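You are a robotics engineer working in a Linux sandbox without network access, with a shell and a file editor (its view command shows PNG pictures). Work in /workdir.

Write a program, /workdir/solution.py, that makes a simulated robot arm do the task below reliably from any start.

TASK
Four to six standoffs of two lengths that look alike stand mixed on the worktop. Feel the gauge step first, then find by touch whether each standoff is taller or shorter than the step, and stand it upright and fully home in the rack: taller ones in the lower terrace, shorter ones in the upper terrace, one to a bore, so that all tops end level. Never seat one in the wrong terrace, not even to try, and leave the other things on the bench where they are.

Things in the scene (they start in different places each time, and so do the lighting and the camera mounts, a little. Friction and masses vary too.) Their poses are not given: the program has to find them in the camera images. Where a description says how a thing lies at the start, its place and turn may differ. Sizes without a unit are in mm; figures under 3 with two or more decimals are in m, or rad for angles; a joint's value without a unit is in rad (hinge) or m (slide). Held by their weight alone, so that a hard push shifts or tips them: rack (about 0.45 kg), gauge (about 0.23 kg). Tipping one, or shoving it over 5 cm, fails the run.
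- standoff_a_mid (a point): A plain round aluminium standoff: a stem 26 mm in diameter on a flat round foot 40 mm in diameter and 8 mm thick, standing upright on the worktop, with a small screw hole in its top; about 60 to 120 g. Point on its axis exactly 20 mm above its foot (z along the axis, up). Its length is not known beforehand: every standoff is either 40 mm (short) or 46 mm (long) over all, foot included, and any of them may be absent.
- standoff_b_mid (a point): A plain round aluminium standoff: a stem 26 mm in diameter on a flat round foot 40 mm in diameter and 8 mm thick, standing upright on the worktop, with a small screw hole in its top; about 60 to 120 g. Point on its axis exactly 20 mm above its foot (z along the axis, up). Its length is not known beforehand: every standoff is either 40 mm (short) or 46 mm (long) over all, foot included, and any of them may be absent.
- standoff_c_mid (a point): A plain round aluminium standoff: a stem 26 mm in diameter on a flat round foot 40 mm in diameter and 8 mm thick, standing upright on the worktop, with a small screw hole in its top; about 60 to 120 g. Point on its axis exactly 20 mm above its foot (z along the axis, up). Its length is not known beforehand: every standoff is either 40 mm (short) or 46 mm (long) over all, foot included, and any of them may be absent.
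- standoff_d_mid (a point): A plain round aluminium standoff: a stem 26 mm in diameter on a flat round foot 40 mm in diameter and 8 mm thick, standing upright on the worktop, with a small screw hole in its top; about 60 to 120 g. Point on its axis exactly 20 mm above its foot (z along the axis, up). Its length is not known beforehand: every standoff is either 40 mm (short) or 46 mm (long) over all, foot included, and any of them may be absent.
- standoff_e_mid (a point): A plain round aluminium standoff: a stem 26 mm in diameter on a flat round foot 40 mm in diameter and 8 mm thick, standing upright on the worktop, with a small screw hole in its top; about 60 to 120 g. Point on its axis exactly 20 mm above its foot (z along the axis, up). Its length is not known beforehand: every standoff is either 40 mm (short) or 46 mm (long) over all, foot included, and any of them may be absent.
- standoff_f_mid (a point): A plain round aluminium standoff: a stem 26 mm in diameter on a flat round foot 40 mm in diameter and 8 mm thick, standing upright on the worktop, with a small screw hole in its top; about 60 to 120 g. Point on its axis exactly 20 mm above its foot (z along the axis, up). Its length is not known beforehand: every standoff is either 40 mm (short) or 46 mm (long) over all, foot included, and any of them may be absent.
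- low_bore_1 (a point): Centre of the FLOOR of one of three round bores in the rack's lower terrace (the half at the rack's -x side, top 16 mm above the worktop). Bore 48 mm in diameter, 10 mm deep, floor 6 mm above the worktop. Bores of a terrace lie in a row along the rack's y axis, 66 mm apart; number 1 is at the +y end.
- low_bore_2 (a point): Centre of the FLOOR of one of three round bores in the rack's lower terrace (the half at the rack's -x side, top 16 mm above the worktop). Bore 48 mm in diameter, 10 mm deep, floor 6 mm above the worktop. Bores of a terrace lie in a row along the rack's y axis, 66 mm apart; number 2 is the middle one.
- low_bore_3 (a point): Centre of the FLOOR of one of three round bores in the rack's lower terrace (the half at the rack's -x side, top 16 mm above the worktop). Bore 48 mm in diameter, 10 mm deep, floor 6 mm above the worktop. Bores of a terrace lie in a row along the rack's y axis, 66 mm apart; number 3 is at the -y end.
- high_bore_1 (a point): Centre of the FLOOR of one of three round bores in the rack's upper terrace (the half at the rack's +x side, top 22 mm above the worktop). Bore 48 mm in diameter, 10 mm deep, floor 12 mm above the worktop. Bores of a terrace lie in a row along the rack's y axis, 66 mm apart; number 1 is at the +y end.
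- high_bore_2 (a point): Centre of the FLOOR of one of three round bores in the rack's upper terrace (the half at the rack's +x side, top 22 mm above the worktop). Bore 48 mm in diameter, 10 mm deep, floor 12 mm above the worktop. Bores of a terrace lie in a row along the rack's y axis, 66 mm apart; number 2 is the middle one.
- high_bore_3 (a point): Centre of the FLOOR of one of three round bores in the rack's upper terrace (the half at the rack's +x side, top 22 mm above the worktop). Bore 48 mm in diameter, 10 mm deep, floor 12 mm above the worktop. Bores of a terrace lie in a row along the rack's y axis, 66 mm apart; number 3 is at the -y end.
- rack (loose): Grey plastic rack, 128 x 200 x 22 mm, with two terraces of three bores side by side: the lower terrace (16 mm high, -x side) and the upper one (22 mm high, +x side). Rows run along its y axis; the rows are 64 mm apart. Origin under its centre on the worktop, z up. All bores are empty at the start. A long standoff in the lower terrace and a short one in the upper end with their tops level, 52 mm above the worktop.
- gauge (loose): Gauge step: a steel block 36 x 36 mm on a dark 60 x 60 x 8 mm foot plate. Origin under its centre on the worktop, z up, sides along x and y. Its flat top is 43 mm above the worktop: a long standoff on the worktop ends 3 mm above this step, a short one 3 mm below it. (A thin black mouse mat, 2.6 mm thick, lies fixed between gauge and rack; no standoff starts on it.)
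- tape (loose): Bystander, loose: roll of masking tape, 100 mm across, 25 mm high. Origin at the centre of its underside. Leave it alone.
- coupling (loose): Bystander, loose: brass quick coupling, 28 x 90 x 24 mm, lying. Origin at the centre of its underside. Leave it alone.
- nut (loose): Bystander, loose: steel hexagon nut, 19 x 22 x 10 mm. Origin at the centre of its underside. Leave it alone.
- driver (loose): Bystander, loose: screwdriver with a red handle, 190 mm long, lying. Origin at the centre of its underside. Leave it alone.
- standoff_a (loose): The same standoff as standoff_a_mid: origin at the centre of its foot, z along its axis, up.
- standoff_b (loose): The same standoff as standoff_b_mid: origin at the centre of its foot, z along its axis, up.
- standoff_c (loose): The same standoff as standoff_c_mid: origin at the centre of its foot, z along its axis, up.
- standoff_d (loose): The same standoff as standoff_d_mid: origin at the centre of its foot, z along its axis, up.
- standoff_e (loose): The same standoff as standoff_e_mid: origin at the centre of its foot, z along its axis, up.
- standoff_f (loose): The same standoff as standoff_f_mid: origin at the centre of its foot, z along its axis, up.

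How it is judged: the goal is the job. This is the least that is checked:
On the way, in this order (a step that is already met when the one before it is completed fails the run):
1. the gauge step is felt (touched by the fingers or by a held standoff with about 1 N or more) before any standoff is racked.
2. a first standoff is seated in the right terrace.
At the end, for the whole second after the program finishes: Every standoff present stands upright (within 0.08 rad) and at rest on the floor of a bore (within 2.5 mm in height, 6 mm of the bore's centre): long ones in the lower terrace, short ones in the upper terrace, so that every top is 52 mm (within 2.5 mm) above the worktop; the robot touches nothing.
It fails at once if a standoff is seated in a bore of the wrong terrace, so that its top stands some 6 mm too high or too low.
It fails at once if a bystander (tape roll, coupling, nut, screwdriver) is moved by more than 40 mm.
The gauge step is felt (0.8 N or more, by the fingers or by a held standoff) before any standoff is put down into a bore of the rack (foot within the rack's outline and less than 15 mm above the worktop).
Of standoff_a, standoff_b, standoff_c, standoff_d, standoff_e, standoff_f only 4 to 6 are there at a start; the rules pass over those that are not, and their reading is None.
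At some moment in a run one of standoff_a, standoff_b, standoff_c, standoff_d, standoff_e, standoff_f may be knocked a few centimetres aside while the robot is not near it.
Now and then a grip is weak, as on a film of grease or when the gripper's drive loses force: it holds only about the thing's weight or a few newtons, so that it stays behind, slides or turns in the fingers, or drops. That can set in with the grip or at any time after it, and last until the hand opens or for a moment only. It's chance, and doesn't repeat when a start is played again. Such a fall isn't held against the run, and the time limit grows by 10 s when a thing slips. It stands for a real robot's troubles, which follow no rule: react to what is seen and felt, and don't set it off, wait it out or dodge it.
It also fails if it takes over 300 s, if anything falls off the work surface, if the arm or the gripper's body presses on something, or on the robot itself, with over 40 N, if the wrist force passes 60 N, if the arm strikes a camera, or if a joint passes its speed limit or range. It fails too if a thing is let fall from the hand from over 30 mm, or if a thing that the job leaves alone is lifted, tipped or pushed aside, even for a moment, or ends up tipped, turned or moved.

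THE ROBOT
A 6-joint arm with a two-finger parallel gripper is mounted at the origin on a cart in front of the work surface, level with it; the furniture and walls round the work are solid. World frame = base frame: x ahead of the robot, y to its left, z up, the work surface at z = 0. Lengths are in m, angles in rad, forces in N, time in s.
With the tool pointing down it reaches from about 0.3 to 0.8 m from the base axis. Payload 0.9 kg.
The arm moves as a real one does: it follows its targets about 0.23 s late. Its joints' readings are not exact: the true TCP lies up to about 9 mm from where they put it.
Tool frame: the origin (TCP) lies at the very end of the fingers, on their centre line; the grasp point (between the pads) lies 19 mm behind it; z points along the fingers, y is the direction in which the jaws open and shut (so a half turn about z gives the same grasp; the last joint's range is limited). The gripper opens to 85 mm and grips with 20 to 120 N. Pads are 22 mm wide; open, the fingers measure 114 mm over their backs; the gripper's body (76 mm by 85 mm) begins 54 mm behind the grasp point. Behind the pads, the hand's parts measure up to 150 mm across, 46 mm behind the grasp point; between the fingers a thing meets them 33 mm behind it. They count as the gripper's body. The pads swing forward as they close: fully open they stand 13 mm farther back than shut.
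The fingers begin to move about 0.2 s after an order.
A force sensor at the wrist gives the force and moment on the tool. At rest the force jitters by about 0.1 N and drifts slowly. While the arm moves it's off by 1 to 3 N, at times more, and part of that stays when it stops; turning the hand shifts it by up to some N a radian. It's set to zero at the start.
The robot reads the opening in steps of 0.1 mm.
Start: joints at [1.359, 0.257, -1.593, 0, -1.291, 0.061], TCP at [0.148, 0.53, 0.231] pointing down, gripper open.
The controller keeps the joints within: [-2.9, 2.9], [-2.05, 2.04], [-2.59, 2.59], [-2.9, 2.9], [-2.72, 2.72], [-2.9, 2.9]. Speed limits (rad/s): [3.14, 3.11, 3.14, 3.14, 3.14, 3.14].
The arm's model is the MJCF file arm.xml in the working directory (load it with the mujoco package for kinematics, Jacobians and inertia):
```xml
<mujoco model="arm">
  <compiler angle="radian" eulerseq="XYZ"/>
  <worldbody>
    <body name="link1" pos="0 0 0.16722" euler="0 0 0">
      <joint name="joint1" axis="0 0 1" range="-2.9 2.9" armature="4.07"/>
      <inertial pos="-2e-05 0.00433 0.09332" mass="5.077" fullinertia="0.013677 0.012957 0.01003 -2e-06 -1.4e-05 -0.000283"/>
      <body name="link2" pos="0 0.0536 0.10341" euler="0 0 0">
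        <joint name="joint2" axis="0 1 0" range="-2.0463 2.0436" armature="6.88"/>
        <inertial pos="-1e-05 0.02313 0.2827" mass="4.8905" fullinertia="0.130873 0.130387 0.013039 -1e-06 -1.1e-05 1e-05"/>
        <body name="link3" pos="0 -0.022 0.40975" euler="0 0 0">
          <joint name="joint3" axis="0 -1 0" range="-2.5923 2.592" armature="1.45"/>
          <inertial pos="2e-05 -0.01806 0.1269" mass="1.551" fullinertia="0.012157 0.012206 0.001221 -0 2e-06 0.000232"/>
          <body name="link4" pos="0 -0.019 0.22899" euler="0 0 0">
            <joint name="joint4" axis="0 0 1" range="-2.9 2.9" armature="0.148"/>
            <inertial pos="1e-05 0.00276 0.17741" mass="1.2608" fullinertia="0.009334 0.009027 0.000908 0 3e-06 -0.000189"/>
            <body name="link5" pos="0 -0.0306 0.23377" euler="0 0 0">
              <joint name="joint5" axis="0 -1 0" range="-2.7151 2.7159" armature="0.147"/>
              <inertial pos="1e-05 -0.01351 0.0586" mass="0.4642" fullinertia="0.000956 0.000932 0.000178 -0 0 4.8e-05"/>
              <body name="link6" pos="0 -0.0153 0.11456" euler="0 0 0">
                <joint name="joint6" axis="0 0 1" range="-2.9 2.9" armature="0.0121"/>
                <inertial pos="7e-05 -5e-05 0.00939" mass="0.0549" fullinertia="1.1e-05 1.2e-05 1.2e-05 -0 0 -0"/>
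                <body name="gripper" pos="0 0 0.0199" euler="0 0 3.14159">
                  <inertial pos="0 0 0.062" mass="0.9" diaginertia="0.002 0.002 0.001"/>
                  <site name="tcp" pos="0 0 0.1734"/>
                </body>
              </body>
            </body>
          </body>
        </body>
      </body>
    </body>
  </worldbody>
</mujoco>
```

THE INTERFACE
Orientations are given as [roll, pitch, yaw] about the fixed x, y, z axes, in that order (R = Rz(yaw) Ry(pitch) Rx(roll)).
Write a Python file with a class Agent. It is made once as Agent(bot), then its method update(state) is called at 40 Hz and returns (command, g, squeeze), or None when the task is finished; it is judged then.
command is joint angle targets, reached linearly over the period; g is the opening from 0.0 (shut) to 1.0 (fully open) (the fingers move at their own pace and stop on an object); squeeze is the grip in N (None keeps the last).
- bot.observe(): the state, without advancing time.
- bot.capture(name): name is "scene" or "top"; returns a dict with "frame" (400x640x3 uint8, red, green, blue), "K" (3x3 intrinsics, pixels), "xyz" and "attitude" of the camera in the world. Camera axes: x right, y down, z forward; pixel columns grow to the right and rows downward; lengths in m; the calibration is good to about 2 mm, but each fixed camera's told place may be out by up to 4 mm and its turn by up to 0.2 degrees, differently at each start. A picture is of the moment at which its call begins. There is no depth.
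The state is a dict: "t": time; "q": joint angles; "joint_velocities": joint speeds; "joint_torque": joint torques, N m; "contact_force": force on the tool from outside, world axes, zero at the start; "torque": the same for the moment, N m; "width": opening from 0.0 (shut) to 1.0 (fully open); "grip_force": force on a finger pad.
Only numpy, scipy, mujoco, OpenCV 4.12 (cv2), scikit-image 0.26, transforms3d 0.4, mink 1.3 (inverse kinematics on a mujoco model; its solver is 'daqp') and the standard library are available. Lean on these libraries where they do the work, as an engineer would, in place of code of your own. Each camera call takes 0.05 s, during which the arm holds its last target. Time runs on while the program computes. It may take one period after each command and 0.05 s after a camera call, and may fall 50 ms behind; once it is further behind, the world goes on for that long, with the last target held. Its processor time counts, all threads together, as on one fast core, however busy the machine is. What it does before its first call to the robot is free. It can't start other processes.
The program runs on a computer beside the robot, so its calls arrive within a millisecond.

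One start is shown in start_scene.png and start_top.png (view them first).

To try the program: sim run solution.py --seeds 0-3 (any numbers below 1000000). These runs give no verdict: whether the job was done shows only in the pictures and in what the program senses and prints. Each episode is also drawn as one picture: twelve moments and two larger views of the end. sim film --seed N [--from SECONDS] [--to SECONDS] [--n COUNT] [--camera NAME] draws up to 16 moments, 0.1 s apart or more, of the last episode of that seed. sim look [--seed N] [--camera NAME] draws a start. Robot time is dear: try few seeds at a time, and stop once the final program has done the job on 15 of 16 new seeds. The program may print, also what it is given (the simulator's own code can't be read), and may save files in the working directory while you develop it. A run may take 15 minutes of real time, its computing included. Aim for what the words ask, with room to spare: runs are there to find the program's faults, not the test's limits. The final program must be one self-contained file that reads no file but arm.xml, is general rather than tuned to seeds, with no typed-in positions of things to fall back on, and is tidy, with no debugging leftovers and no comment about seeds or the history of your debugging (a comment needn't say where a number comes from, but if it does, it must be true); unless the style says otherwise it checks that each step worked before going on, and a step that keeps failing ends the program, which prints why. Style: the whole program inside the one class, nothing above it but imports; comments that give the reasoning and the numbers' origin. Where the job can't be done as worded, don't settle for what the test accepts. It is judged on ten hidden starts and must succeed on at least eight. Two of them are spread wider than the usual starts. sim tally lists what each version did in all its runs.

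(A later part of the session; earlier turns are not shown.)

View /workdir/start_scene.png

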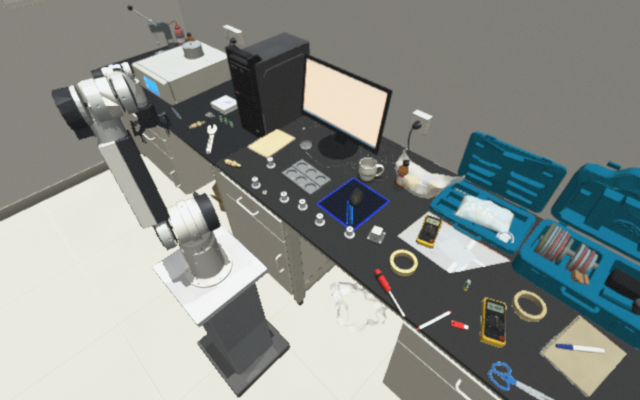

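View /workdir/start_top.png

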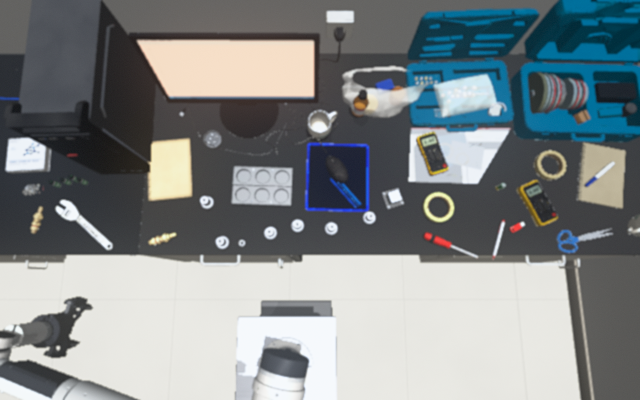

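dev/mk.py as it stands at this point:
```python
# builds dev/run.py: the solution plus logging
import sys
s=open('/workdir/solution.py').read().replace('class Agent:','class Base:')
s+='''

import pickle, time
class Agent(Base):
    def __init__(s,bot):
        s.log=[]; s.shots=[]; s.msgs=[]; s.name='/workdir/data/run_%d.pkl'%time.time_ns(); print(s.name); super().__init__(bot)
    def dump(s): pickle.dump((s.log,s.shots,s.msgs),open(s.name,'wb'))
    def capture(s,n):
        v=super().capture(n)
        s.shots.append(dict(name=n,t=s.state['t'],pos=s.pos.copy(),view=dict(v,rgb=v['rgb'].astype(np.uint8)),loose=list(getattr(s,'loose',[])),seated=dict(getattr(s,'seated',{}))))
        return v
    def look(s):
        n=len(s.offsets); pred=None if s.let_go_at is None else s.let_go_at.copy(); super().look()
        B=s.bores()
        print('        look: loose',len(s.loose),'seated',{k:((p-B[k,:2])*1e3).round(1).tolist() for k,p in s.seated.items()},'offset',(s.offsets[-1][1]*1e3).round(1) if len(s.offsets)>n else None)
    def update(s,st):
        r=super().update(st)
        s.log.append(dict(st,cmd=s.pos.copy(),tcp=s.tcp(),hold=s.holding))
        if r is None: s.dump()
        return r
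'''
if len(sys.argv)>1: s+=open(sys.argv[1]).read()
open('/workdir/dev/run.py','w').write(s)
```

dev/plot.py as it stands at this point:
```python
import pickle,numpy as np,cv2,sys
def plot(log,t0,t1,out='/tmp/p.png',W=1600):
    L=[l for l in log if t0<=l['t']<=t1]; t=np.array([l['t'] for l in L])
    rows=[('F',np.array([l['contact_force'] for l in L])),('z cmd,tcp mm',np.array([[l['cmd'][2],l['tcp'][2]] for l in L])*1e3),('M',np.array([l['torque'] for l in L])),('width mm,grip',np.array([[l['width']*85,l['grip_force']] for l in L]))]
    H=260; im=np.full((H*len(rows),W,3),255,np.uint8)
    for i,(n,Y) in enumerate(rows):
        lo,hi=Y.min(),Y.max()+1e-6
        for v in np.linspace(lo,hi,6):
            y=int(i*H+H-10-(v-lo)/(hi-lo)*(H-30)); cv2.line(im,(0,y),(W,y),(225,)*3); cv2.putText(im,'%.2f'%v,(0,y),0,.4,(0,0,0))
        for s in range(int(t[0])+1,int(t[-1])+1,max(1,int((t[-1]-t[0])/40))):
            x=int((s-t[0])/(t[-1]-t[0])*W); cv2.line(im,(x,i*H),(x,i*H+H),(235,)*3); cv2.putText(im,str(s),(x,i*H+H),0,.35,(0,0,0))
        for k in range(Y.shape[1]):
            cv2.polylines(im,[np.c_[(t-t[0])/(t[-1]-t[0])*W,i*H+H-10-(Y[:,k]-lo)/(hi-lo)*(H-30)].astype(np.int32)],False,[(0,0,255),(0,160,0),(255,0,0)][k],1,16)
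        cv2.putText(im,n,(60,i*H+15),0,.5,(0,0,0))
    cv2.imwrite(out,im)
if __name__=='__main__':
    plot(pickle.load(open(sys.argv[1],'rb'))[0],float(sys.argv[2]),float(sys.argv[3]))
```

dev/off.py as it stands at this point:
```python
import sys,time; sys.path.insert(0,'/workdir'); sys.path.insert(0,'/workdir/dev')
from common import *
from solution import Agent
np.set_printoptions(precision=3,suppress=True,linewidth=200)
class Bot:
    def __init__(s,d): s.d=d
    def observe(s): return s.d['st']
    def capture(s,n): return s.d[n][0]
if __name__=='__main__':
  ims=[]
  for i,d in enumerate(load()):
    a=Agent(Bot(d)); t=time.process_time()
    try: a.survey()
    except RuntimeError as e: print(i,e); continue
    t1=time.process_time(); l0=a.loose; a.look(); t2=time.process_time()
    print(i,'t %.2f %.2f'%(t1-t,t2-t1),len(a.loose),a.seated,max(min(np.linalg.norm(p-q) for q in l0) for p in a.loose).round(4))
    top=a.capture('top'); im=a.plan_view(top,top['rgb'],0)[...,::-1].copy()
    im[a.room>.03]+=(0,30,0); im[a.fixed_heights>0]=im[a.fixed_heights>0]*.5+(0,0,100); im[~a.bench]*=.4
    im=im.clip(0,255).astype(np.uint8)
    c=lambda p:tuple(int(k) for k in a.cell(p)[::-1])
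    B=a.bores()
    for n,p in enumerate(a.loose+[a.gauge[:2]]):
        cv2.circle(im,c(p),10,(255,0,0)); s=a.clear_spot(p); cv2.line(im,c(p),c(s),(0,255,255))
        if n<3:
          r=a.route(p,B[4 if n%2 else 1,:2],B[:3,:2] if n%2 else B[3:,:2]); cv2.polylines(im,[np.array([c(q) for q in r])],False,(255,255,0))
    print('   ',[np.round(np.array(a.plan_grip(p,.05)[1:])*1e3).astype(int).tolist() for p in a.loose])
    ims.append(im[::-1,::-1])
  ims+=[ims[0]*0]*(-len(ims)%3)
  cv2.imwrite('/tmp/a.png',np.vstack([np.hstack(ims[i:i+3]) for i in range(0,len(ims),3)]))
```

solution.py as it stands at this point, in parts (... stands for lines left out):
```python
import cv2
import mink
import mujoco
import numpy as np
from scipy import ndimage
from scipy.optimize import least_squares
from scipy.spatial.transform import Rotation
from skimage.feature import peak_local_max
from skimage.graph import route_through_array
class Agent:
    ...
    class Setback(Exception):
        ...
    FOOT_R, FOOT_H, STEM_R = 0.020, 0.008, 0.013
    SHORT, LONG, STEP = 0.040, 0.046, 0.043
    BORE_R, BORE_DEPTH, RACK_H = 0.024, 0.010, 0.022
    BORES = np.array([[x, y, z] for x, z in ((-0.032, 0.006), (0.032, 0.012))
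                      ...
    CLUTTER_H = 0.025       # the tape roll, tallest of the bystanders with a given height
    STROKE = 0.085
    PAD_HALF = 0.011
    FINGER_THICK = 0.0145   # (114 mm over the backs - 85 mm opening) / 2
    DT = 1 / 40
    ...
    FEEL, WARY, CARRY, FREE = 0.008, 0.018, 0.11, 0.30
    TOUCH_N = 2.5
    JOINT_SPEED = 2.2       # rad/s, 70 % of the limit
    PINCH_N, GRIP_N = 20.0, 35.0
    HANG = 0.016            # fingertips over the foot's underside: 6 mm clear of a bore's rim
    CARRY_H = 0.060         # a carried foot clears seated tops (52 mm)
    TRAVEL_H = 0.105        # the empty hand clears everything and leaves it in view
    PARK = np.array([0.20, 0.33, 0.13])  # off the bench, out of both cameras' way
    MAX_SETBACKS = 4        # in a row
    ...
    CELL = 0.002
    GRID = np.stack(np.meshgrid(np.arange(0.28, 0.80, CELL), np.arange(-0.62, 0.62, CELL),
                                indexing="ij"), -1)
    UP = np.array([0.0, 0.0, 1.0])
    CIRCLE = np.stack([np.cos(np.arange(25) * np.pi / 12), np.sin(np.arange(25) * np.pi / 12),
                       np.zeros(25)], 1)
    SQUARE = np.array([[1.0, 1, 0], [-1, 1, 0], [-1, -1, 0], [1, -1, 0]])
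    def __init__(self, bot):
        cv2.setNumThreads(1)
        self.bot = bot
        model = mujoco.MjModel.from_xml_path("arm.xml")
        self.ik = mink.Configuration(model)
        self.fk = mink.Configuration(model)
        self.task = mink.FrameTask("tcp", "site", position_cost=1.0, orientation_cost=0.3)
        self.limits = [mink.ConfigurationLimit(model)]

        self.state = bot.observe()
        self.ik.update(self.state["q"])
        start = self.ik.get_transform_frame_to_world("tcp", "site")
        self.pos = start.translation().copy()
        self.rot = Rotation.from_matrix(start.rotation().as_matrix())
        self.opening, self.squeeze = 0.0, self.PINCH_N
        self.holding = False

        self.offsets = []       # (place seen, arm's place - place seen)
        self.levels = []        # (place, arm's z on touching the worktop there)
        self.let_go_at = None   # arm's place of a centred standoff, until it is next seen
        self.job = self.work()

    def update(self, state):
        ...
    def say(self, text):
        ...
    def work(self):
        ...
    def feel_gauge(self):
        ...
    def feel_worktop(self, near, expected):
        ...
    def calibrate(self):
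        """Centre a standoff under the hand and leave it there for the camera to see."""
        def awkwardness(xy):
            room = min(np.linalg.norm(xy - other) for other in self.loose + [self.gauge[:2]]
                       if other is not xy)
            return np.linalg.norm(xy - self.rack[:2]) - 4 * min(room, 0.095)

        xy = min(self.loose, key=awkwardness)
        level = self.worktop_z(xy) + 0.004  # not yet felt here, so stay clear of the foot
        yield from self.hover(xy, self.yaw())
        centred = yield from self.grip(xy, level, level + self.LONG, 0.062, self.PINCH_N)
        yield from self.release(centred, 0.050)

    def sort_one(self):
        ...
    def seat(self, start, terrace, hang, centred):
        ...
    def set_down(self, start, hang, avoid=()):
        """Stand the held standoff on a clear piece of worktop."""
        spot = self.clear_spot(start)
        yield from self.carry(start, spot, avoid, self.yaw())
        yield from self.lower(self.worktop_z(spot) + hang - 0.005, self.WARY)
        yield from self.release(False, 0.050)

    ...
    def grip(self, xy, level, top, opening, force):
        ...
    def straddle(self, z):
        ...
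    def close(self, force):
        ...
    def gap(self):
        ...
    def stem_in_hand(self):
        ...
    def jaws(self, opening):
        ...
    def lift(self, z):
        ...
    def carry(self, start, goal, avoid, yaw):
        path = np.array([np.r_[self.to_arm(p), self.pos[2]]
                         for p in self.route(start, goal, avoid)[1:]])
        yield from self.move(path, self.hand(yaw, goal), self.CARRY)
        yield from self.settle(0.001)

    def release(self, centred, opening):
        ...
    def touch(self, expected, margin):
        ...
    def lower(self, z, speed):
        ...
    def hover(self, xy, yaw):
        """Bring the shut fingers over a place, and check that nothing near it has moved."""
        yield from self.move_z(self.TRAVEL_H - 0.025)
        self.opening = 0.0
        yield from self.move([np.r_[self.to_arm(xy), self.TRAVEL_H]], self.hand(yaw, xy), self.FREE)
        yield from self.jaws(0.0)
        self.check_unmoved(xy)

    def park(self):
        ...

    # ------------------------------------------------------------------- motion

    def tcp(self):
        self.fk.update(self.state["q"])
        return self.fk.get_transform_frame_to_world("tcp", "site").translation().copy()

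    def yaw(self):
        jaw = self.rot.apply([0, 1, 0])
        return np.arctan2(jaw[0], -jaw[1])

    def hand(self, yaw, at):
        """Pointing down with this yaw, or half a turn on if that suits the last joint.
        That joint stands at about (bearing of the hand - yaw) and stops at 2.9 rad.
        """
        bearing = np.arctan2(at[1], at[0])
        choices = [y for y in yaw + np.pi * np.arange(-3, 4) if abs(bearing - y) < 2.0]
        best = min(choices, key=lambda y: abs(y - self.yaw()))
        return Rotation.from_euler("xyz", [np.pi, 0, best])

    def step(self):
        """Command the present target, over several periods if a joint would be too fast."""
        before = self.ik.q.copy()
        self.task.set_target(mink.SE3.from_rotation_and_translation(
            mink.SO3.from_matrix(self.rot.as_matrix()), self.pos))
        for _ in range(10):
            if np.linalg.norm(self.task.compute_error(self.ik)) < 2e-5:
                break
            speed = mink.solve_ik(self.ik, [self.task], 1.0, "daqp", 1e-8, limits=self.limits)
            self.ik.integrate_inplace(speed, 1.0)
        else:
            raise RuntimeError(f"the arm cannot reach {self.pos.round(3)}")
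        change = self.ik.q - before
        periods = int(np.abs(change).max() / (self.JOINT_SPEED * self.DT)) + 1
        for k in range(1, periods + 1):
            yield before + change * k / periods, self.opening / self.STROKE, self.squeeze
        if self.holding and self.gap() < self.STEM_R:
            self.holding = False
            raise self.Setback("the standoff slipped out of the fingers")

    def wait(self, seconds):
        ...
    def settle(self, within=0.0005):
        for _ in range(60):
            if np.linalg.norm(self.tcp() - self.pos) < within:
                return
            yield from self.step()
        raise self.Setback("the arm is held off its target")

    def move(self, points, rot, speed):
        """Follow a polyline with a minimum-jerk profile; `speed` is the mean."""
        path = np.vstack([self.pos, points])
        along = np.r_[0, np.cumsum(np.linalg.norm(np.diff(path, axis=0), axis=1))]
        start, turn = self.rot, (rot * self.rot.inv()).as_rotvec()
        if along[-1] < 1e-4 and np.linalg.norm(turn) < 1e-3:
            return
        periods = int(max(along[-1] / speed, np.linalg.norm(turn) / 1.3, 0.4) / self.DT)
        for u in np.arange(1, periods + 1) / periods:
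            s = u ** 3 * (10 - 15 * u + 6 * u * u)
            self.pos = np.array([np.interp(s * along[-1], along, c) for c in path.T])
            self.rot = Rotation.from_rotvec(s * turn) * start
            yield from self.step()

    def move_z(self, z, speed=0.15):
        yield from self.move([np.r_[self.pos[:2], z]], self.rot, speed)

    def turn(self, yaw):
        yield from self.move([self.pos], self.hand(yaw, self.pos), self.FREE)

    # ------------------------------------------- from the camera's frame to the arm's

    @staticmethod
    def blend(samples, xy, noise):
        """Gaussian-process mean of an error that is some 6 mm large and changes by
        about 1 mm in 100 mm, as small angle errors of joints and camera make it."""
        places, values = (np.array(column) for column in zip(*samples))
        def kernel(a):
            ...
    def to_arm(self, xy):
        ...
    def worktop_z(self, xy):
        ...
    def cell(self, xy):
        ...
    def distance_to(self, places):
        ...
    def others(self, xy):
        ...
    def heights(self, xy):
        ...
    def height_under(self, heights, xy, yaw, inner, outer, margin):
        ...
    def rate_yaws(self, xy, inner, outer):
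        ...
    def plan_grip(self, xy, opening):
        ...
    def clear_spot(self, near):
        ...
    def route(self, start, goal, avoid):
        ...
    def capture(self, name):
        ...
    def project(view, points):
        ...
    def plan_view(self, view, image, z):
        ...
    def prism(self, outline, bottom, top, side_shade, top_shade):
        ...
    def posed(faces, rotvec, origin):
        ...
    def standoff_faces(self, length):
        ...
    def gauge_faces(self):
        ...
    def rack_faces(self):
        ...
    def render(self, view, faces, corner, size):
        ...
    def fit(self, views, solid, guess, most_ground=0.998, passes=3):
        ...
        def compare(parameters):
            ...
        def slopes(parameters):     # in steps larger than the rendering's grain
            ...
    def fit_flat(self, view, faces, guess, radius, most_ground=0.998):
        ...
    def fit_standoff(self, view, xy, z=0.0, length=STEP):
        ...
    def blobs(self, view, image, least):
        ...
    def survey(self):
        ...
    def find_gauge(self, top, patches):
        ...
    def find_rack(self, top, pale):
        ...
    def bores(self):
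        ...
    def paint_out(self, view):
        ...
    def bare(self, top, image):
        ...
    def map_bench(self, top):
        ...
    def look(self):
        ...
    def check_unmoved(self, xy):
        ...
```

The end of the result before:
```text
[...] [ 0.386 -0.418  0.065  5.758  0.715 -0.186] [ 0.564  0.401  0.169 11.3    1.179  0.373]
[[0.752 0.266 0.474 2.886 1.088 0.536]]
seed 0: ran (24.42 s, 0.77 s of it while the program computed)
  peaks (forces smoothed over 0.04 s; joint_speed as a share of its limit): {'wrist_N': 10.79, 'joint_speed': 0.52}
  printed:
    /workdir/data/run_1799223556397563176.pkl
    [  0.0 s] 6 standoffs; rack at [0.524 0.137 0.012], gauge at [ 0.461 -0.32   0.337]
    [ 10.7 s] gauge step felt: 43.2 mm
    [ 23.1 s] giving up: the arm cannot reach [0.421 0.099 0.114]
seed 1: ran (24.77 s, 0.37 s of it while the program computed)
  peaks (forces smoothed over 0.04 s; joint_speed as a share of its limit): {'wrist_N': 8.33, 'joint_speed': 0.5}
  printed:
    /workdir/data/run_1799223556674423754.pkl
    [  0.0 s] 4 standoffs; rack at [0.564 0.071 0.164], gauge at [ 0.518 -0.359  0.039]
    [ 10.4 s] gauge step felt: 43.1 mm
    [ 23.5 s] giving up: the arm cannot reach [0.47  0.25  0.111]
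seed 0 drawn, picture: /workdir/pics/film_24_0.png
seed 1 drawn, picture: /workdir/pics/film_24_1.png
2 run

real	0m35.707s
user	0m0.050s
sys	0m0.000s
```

```bash
cd /workdir; python3 - <<'E'
s=open('solution.py').read()
s=s.replace('''        self.rot = Rotation.from_matrix(start.rotation().as_matrix())
''','''        self.yaw = start.rotation().compute_yaw_radians()
        self.tilt = np.zeros(3)     # rotation vector, from pointing straight down
''')
a=s.index("    def yaw(self)"); b=s.index("    def step(self)")
s=s[:a]+'''    def easy_yaw(self, yaw, at):
        """This yaw, or the same grasp half turns on, whichever is the least to turn.

        The last joint stands at about (bearing of the hand - yaw) and stops at 2.9 rad.
        """
        bearing = np.arctan2(at[1], at[0])
        choices = [y for y in yaw + np.pi * np.arange(-3, 4) if abs(bearing - y) < 2.0]
        return min(choices, key=lambda y: abs(y - self.yaw))

'''+s[b:]
s=s.replace('''        self.task.set_target(mink.SE3.from_rotation_and_translation(
            mink.SO3.from_matrix(self.rot.as_matrix()), self.pos))
''','''        rotation = mink.SO3.exp(self.tilt) @ mink.SO3.from_rpy_radians(np.pi, 0, self.yaw)
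        self.task.set_target(mink.SE3.from_rotation_and_translation(rotation, self.pos))
''')
a=s.index("    def move(self"); b=s.index("    # ------------------------------------------- from the camera")
s=s[:a]+'''    def move(self, points, speed, yaw=None, tilt=None):
        """Follow a polyline with a minimum-jerk profile; `speed` is the mean."""
        path = np.vstack([self.pos, points])
        along = np.r_[0, np.cumsum(np.linalg.norm(np.diff(path, axis=0), axis=1))]
        start = np.r_[self.yaw, self.tilt]
        turn = np.r_[self.yaw if yaw is None else yaw, self.tilt if tilt is None else tilt] - start
        if along[-1] < 1e-4 and np.linalg.norm(turn) < 1e-3:
            return
        seconds = max(along[-1] / speed, abs(turn[0]) / 1.3, np.linalg.norm(turn[1:]) / 0.5, 0.4)
        for u in np.linspace(0, 1, int(seconds / self.DT) + 1)[1:]:
            s = u ** 3 * (10 - 15 * u + 6 * u * u)
            self.pos = np.array([np.interp(s * along[-1], along, c) for c in path.T])
            self.yaw, self.tilt = start[0] + s * turn[0], start[1:] + s * turn[1:]
            yield from self.step()

    def move_z(self, z, speed=0.15):
        yield from self.move([np.r_[self.pos[:2], z]], speed)

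    def turn(self, yaw):
        yield from self.move([self.pos], self.FREE, self.easy_yaw(yaw, self.pos))

'''+s[b:]
s=s.replace("self.yaw()","self.yaw")
s=s.replace("self.move(path, self.hand(yaw, goal), self.CARRY)","self.move(path, self.CARRY, self.easy_yaw(yaw, goal))")
s=s.replace("self.move([np.r_[self.to_arm(xy), self.TRAVEL_H]], self.hand(yaw, xy), self.FREE)","self.move([np.r_[self.to_arm(xy), self.TRAVEL_H]], self.FREE,\n                             self.easy_yaw(yaw, xy))")
s=s.replace("self.move([self.PARK], self.hand(self.yaw, self.PARK), self.FREE)","self.move([self.PARK], self.FREE, np.clip(self.yaw, -0.5, 1.5))")
open('solution.py','w').write(s)
E
python3 dev/mk.py; time sim run dev/run.py --seeds 0-1
```

```text
seed 0: ran (184.38 s, 2.36 s of it while the program computed)
  peaks (forces smoothed over 0.04 s; joint_speed as a share of its limit): {'wrist_N': 15.58, 'joint_speed': 0.53}
  printed:
    /workdir/data/run_1799223610636140431.pkl
    [  0.0 s] 6 standoffs; rack at [0.524 0.137 0.012], gauge at [ 0.461 -0.32   0.337]
    [ 10.5 s] gauge step felt: 43.2 mm
            look: loose 6 seated {} offset [1.  3.4]
    [ 31.6 s] standoff at [0.401 0.222] ends -2.8 mm from the step
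    [ 48.1 s] let go in bore 2 of the upper terrace, +0.7 mm from the expected depth
            look: loose 5 seated {4: [1.6, -1.7]} offset [-0.6  4.9]
    [ 59.6 s] standoff at [ 0.537 -0.027] ends +2.8 mm from the step
    [ 75.9 s] let go in bore 2 of the lower terrace, +0.5 mm from the expected depth
            look: loose 4 seated {1: [-3.2, 0.7], 4: [1.6, -1.7]} offset [2.9 3.8]
    [ 85.8 s] standoff at [0.415 0.309] ends -2.9 mm from the step
    [100.6 s] let go in bore 1 of the upper terrace, +0.2 mm from the expected depth
            look: loose 3 seated {1: [-3.2, 0.7], 3: [1.9, -0.5], 4: [1.5, -1.7]} offset [-1.3  5.1]
    [110.7 s] standoff at [ 0.45  -0.064] ends +3.1 mm from the step
    [125.9 s] let go in bore 3 of the lower terrace, +0.0 mm from the expected depth
            look: loose 2 seated {1: [-3.3, 0.7], 2: [1.6, -0.1], 3: [1.9, -0.5], 4: [1.5, -1.7]} offset [0.1 4. ]
    [137.7 s] standoff at [ 0.418 -0.153] ends -2.9 mm from the step
    [153.2 s] let go in bore 3 of the upper terrace, +0.1 mm from the expected depth
            look: loose 1 seated {1: [-3.3, 0.7], 2: [1.6, -0.1], 3: [1.9, -0.5], 4: [1.5, -1.7], 5: [-0.2, -0.3]} offset [0.3 4.6]
    [160.8 s] standoff at [ 0.462 -0.413] ends +3.1 mm from the step
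    [180.7 s] let go in bore 1 of the lower terrace, -0.0 mm from the expected depth
            look: loose 0 seated {0: [1.7, -0.2], 1: [-3.3, 0.7], 2: [1.6, -0.1], 3: [1.9, -0.5], 4: [1.5, -1.7], 5: [-0.2, -0.2]} offset [-1.1  4.7]
    [182.7 s] done: all 6 standoffs are seated
seed 1: ran (140.63 s, 2.21 s of it while the program computed)
  peaks (forces smoothed over 0.04 s; joint_speed as a share of its limit): {'wrist_N': 19.67, 'joint_speed': 0.58}
  printed:
    /workdir/data/run_1799223610961257903.pkl
    [  0.0 s] 4 standoffs; rack at [0.564 0.071 0.164], gauge at [ 0.518 -0.359  0.039]
    [ 10.9 s] gauge step felt: 43.1 mm
            look: loose 4 seated {} offset [4.6 0.5]
    [ 32.8 s] standoff at [0.56  0.222] ends +3.0 mm from the step
    [ 50.5 s] let go in bore 2 of the lower terrace, -0.7 mm from the expected depth
            look: loose 3 seated {1: [-2.3, 1.0]} offset [ 6.7 -0.6]
    [ 61.9 s] standoff at [ 0.385 -0.001] ends -2.9 mm from the step
    [ 78.6 s] let go in bore 2 of the upper terrace, -0.2 mm from the expected depth
            look: loose 2 seated {1: [-2.2, 1.0], 4: [-0.1, -0.5]} offset [6.3 0.2]
    [ 89.9 s] standoff at [ 0.394 -0.178] ends -2.9 mm from the step
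    [107.0 s] let go in bore 3 of the upper terrace, +0.1 mm from the expected depth
            look: loose 1 seated {1: [-2.2, 1.0], 4: [-0.0, -0.5], 5: [0.0, 0.4]} offset [ 6.8 -0.6]
    [118.5 s] standoff at [ 0.404 -0.248] ends -3.0 mm from the step
    [136.6 s] let go in bore 1 of the upper terrace, +0.1 mm from the expected depth
            look: loose 0 seated {1: [-2.2, 1.0], 3: [-0.2, -0.0], 4: [-0.0, -0.4], 5: [0.1, 0.4]} offset [5.9 0.1]
    [138.8 s] done: all 4 standoffs are seated
seed 0 drawn, picture: /workdir/pics/film_26_0.png
seed 1 drawn, picture: /workdir/pics/film_26_1.png
2 run

real	4m5.582s
user	0m0.033s
sys	0m0.004s
```

View /workdir/pics/film_26_0.png

```bash
cd /workdir; python3 dev/plot.py data/run_1799223610636140431.pkl 10 80
```

View /tmp/p.png

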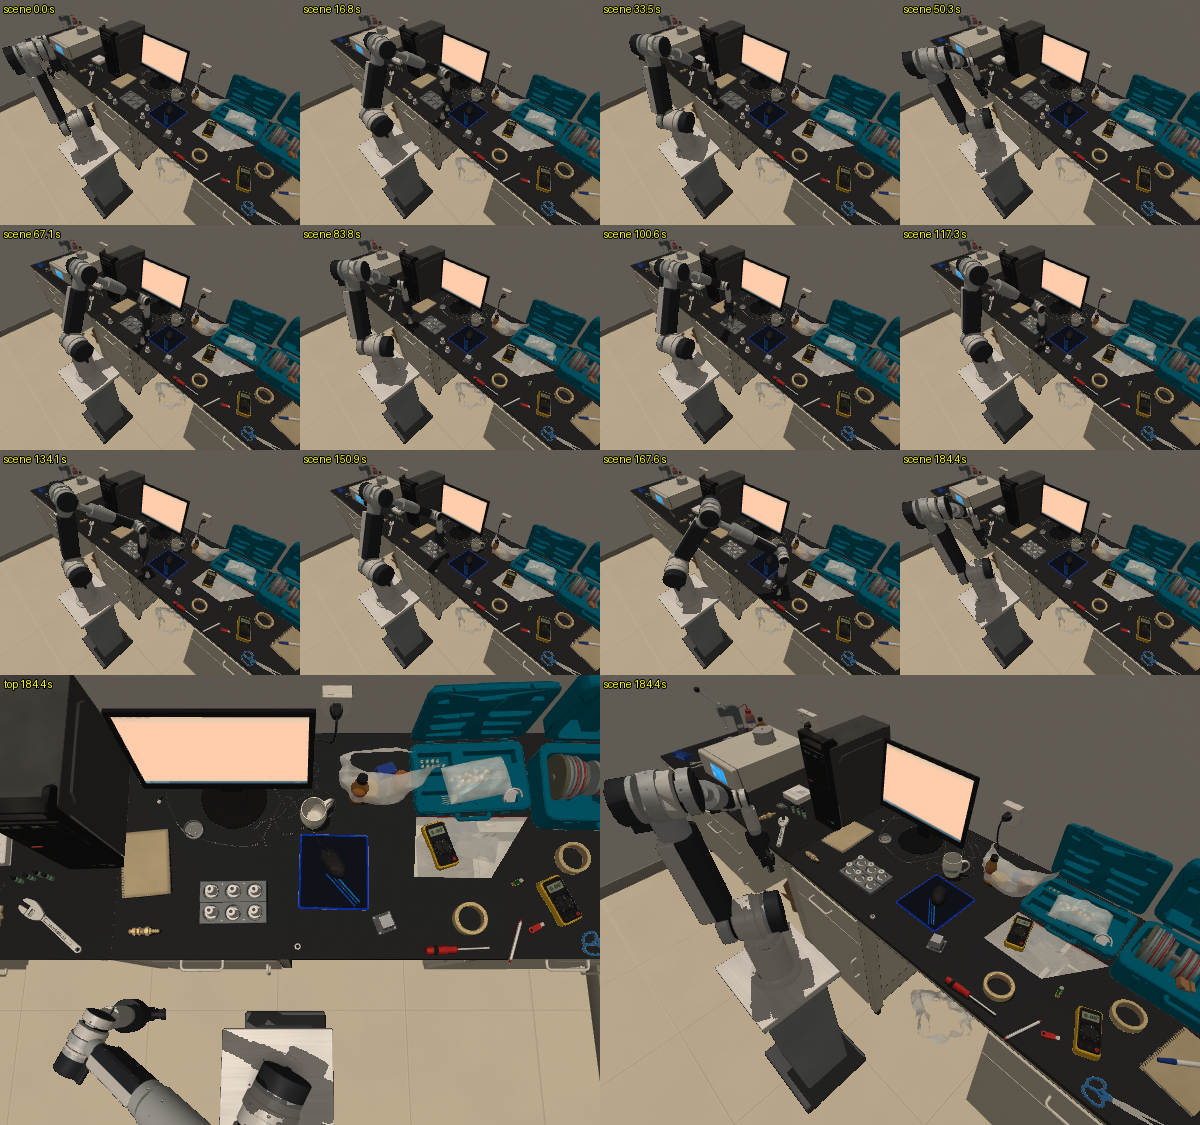

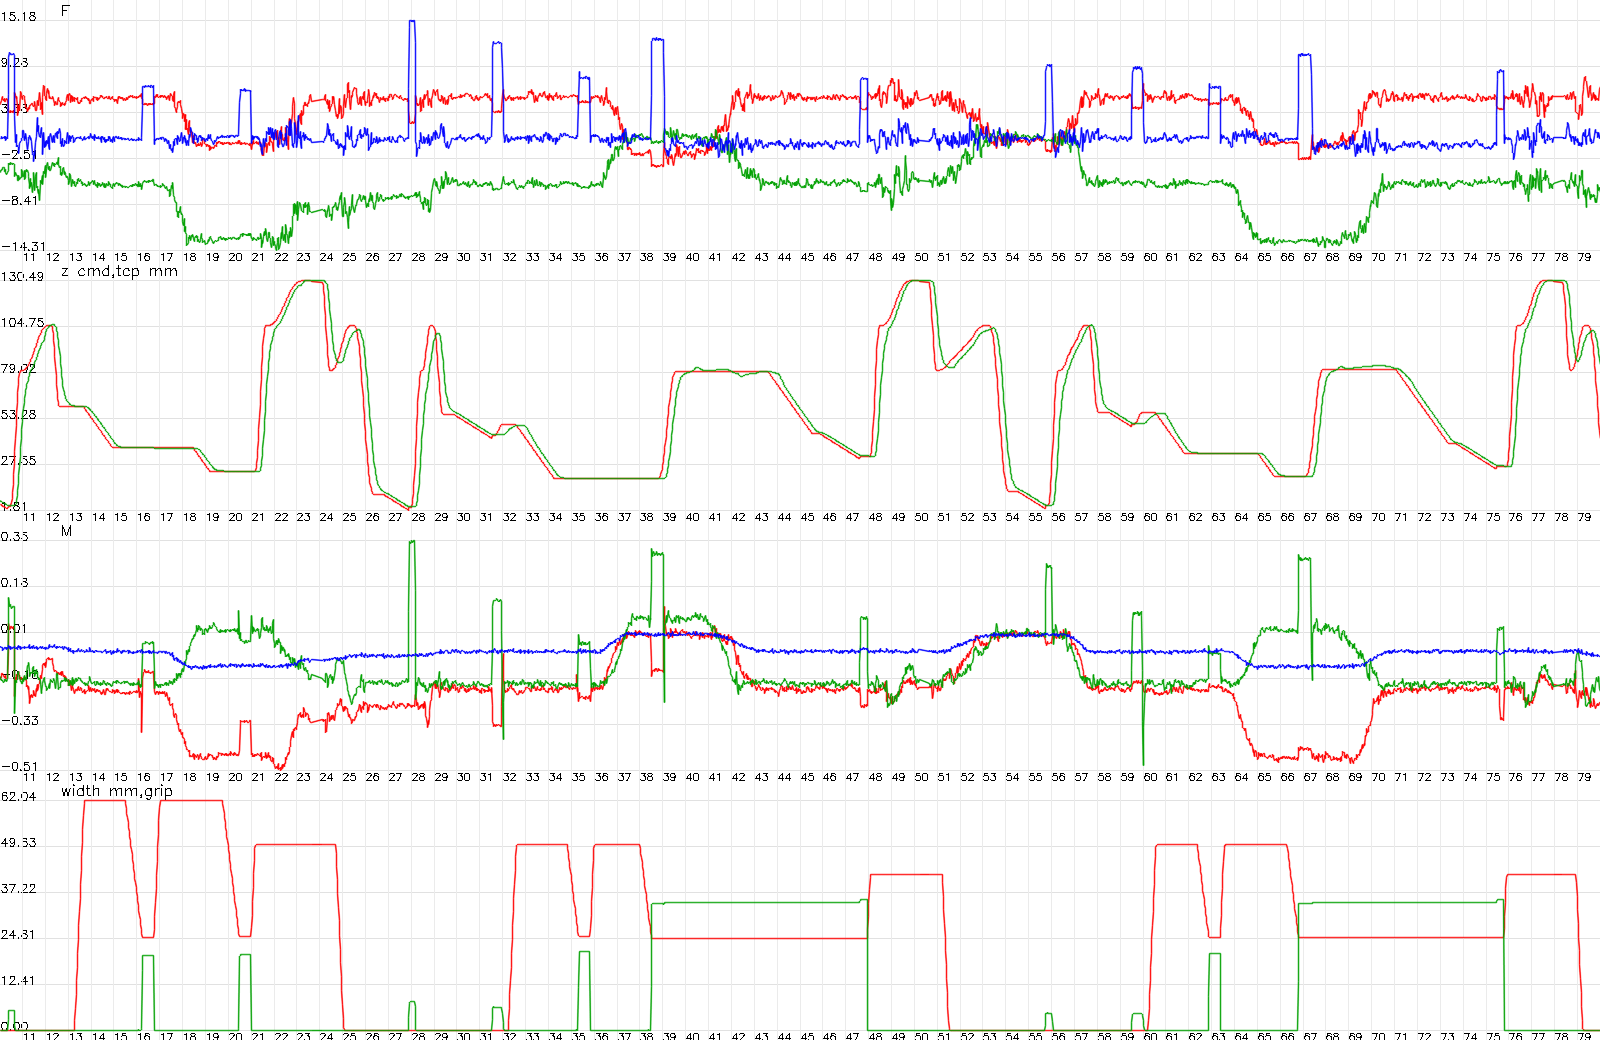

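```bash
cd /workdir; cat > dev/an.py <<'E'
from off import *
class RB:
    def __init__(s,log): s.st=log[0]
    def observe(s): return s.st
class R(Agent):
    def capture(s,n):
        v=dict(s.next[n]['view']); v['rgb']=v['rgb'].astype(np.float32); return v
    def say(s,t): pass
def replay(f):
    log,shots,_=pickle.load(open(f,'rb')); a=R(RB(log))
    looks=[dict(top=s,scene=shots[i+1]) for i,s in enumerate(shots) if s['name']=='top']
    a.next=looks[0]; a.survey(); return a,log,shots,looks
if __name__=='__main__':
  ims=[]
  for f in sys.argv[1:]:
    a,log,shots,looks=replay(f); sc0=a.capture('scene')
    rs,m,_=a.fit_flat(sc0,a.rack_faces(),a.rack,.1); print('rack',a.rack,(rs-a.rack)*1e3,m)
    for p in a.loose:
        q=a.fit([sc0],lambda u:a.posed(a.standoff_faces(u[2]),np.zeros(3),np.r_[u[:2],0]),np.r_[p+(rs-a.rack)[:2],.043])
        print('  loose',p,(q[0][:2]-p)*1e3,q[0][2].round(4),q[1].round(2))
    a.next=looks[-1]; a.look(); top=a.capture('top'); top['empty']=a.empty; sc=a.capture('scene'); sc['empty']=sc0['rgb']
    B=a.bores(); r0=a.rack; a.rack=rs; Bs=a.bores(); a.rack=r0
    for k,p in a.seated.items():
        F=a.standoff_faces(.046 if k<3 else .04)
        q=a.fit([sc],lambda u:a.posed(F,np.zeros(3),np.r_[u,B[k,2]]),Bs[k,:2])
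        t=a.fit([top],lambda u:a.posed(F,np.zeros(3),np.r_[u,B[k,2]]),B[k,:2])
        print('  bore',k,(p-B[k,:2])*1e3,t[1].round(2),t[2][:4],'scene',(q[0]-Bs[k,:2])*1e3,q[1].round(2))
    for v in (top,sc):
        u,w=a.project(v,np.r_[a.rack[:2],.02]).astype(int); ims.append(cv2.resize(v['rgb'][w-30:w+30,u-42:u+42,::-1],None,fx=9,fy=9,interpolation=cv2.INTER_CUBIC))
  cv2.imwrite('/tmp/a.png',np.vstack([np.hstack(ims[i:i+2]) for i in range(0,len(ims),2)]))
E
OMP_NUM_THREADS=1 python3 dev/an.py data/run_17992236106* data/run_17992236109*
```

View /tmp/a.png

```text
rack [0.524 0.137 0.012] [-2.759  1.894 -2.015] 0.14257411166793277
  loose [ 0.418 -0.153] [-3.063  1.433] 0.0394 0.1
  loose [ 0.45  -0.064] [-3.129  1.792] 0.0458 0.11
  loose [0.401 0.222] [-1.926  4.071] 0.0394 0.12
  loose [0.415 0.309] [-2.186  4.791] 0.0401 0.36
  loose [ 0.538 -0.023] [-3.288  1.564] 0.0458 0.11
  loose [ 0.462 -0.413] [-3.947  1.004] 0.0452 0.1
  bore 0 [ 1.707 -0.182] 0.12 [ 0.35   0.25   0.895 -0.123] scene [2.059 0.32 ] 0.46
  bore 1 [-3.257  0.719] 0.09 [ 0.351  0.264  0.896 -0.046] scene [-3.399  1.74 ] 0.25
  bore 2 [ 1.621 -0.093] 0.11 [0.345 0.311 0.892 0.004] scene [ 1.424 -0.248] 0.17
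  bore 3 [ 1.946 -0.458] 0.12 [ 0.345  0.273  0.867 -0.021] scene [1.988 0.306] 0.24
  bore 4 [ 1.531 -1.69 ] 0.1 [ 0.347  0.286  0.878 -0.031] scene [ 1.736 -1.808] 0.39
  bore 5 [-0.176 -0.225] 0.12 [ 0.345  0.27   0.857 -0.022] scene [-0.27  -0.532] 0.15
rack [0.564 0.071 0.164] [ 4.824 -3.405  4.408] 0.14889505694226454
  loose [ 0.42 -0.05] [ 4.998 -2.647] 0.0383 0.09
  loose [ 0.394 -0.178] [ 4.842 -3.341] 0.0387 0.09
  loose [ 0.404 -0.248] [ 5.22  -3.594] 0.0384 0.11
  loose [0.564 0.222] [ 6.123 -1.539] 0.0443 0.19
  bore 1 [-2.217  1.009] 0.12 [0.413 0.246 0.77  0.043] scene [-1.902  1.804] 0.16
  bore 3 [-0.184 -0.009] 0.19 [0.4   0.266 0.745 0.067] scene [ 0.078 -0.066] 0.2
  bore 4 [-0.05  -0.417] 0.15 [0.406 0.288 0.764 0.019] scene [-0.045  0.035] 0.19
  bore 5 [0.095 0.434] 0.16 [0.407 0.256 0.749 0.093] scene [-0.34   0.682] 0.16
[ WARN:0@5.399] global loadsave.cpp:1063 imwrite_ Unsupported depth image for selected encoder is fallbacked to CV_8U.
```

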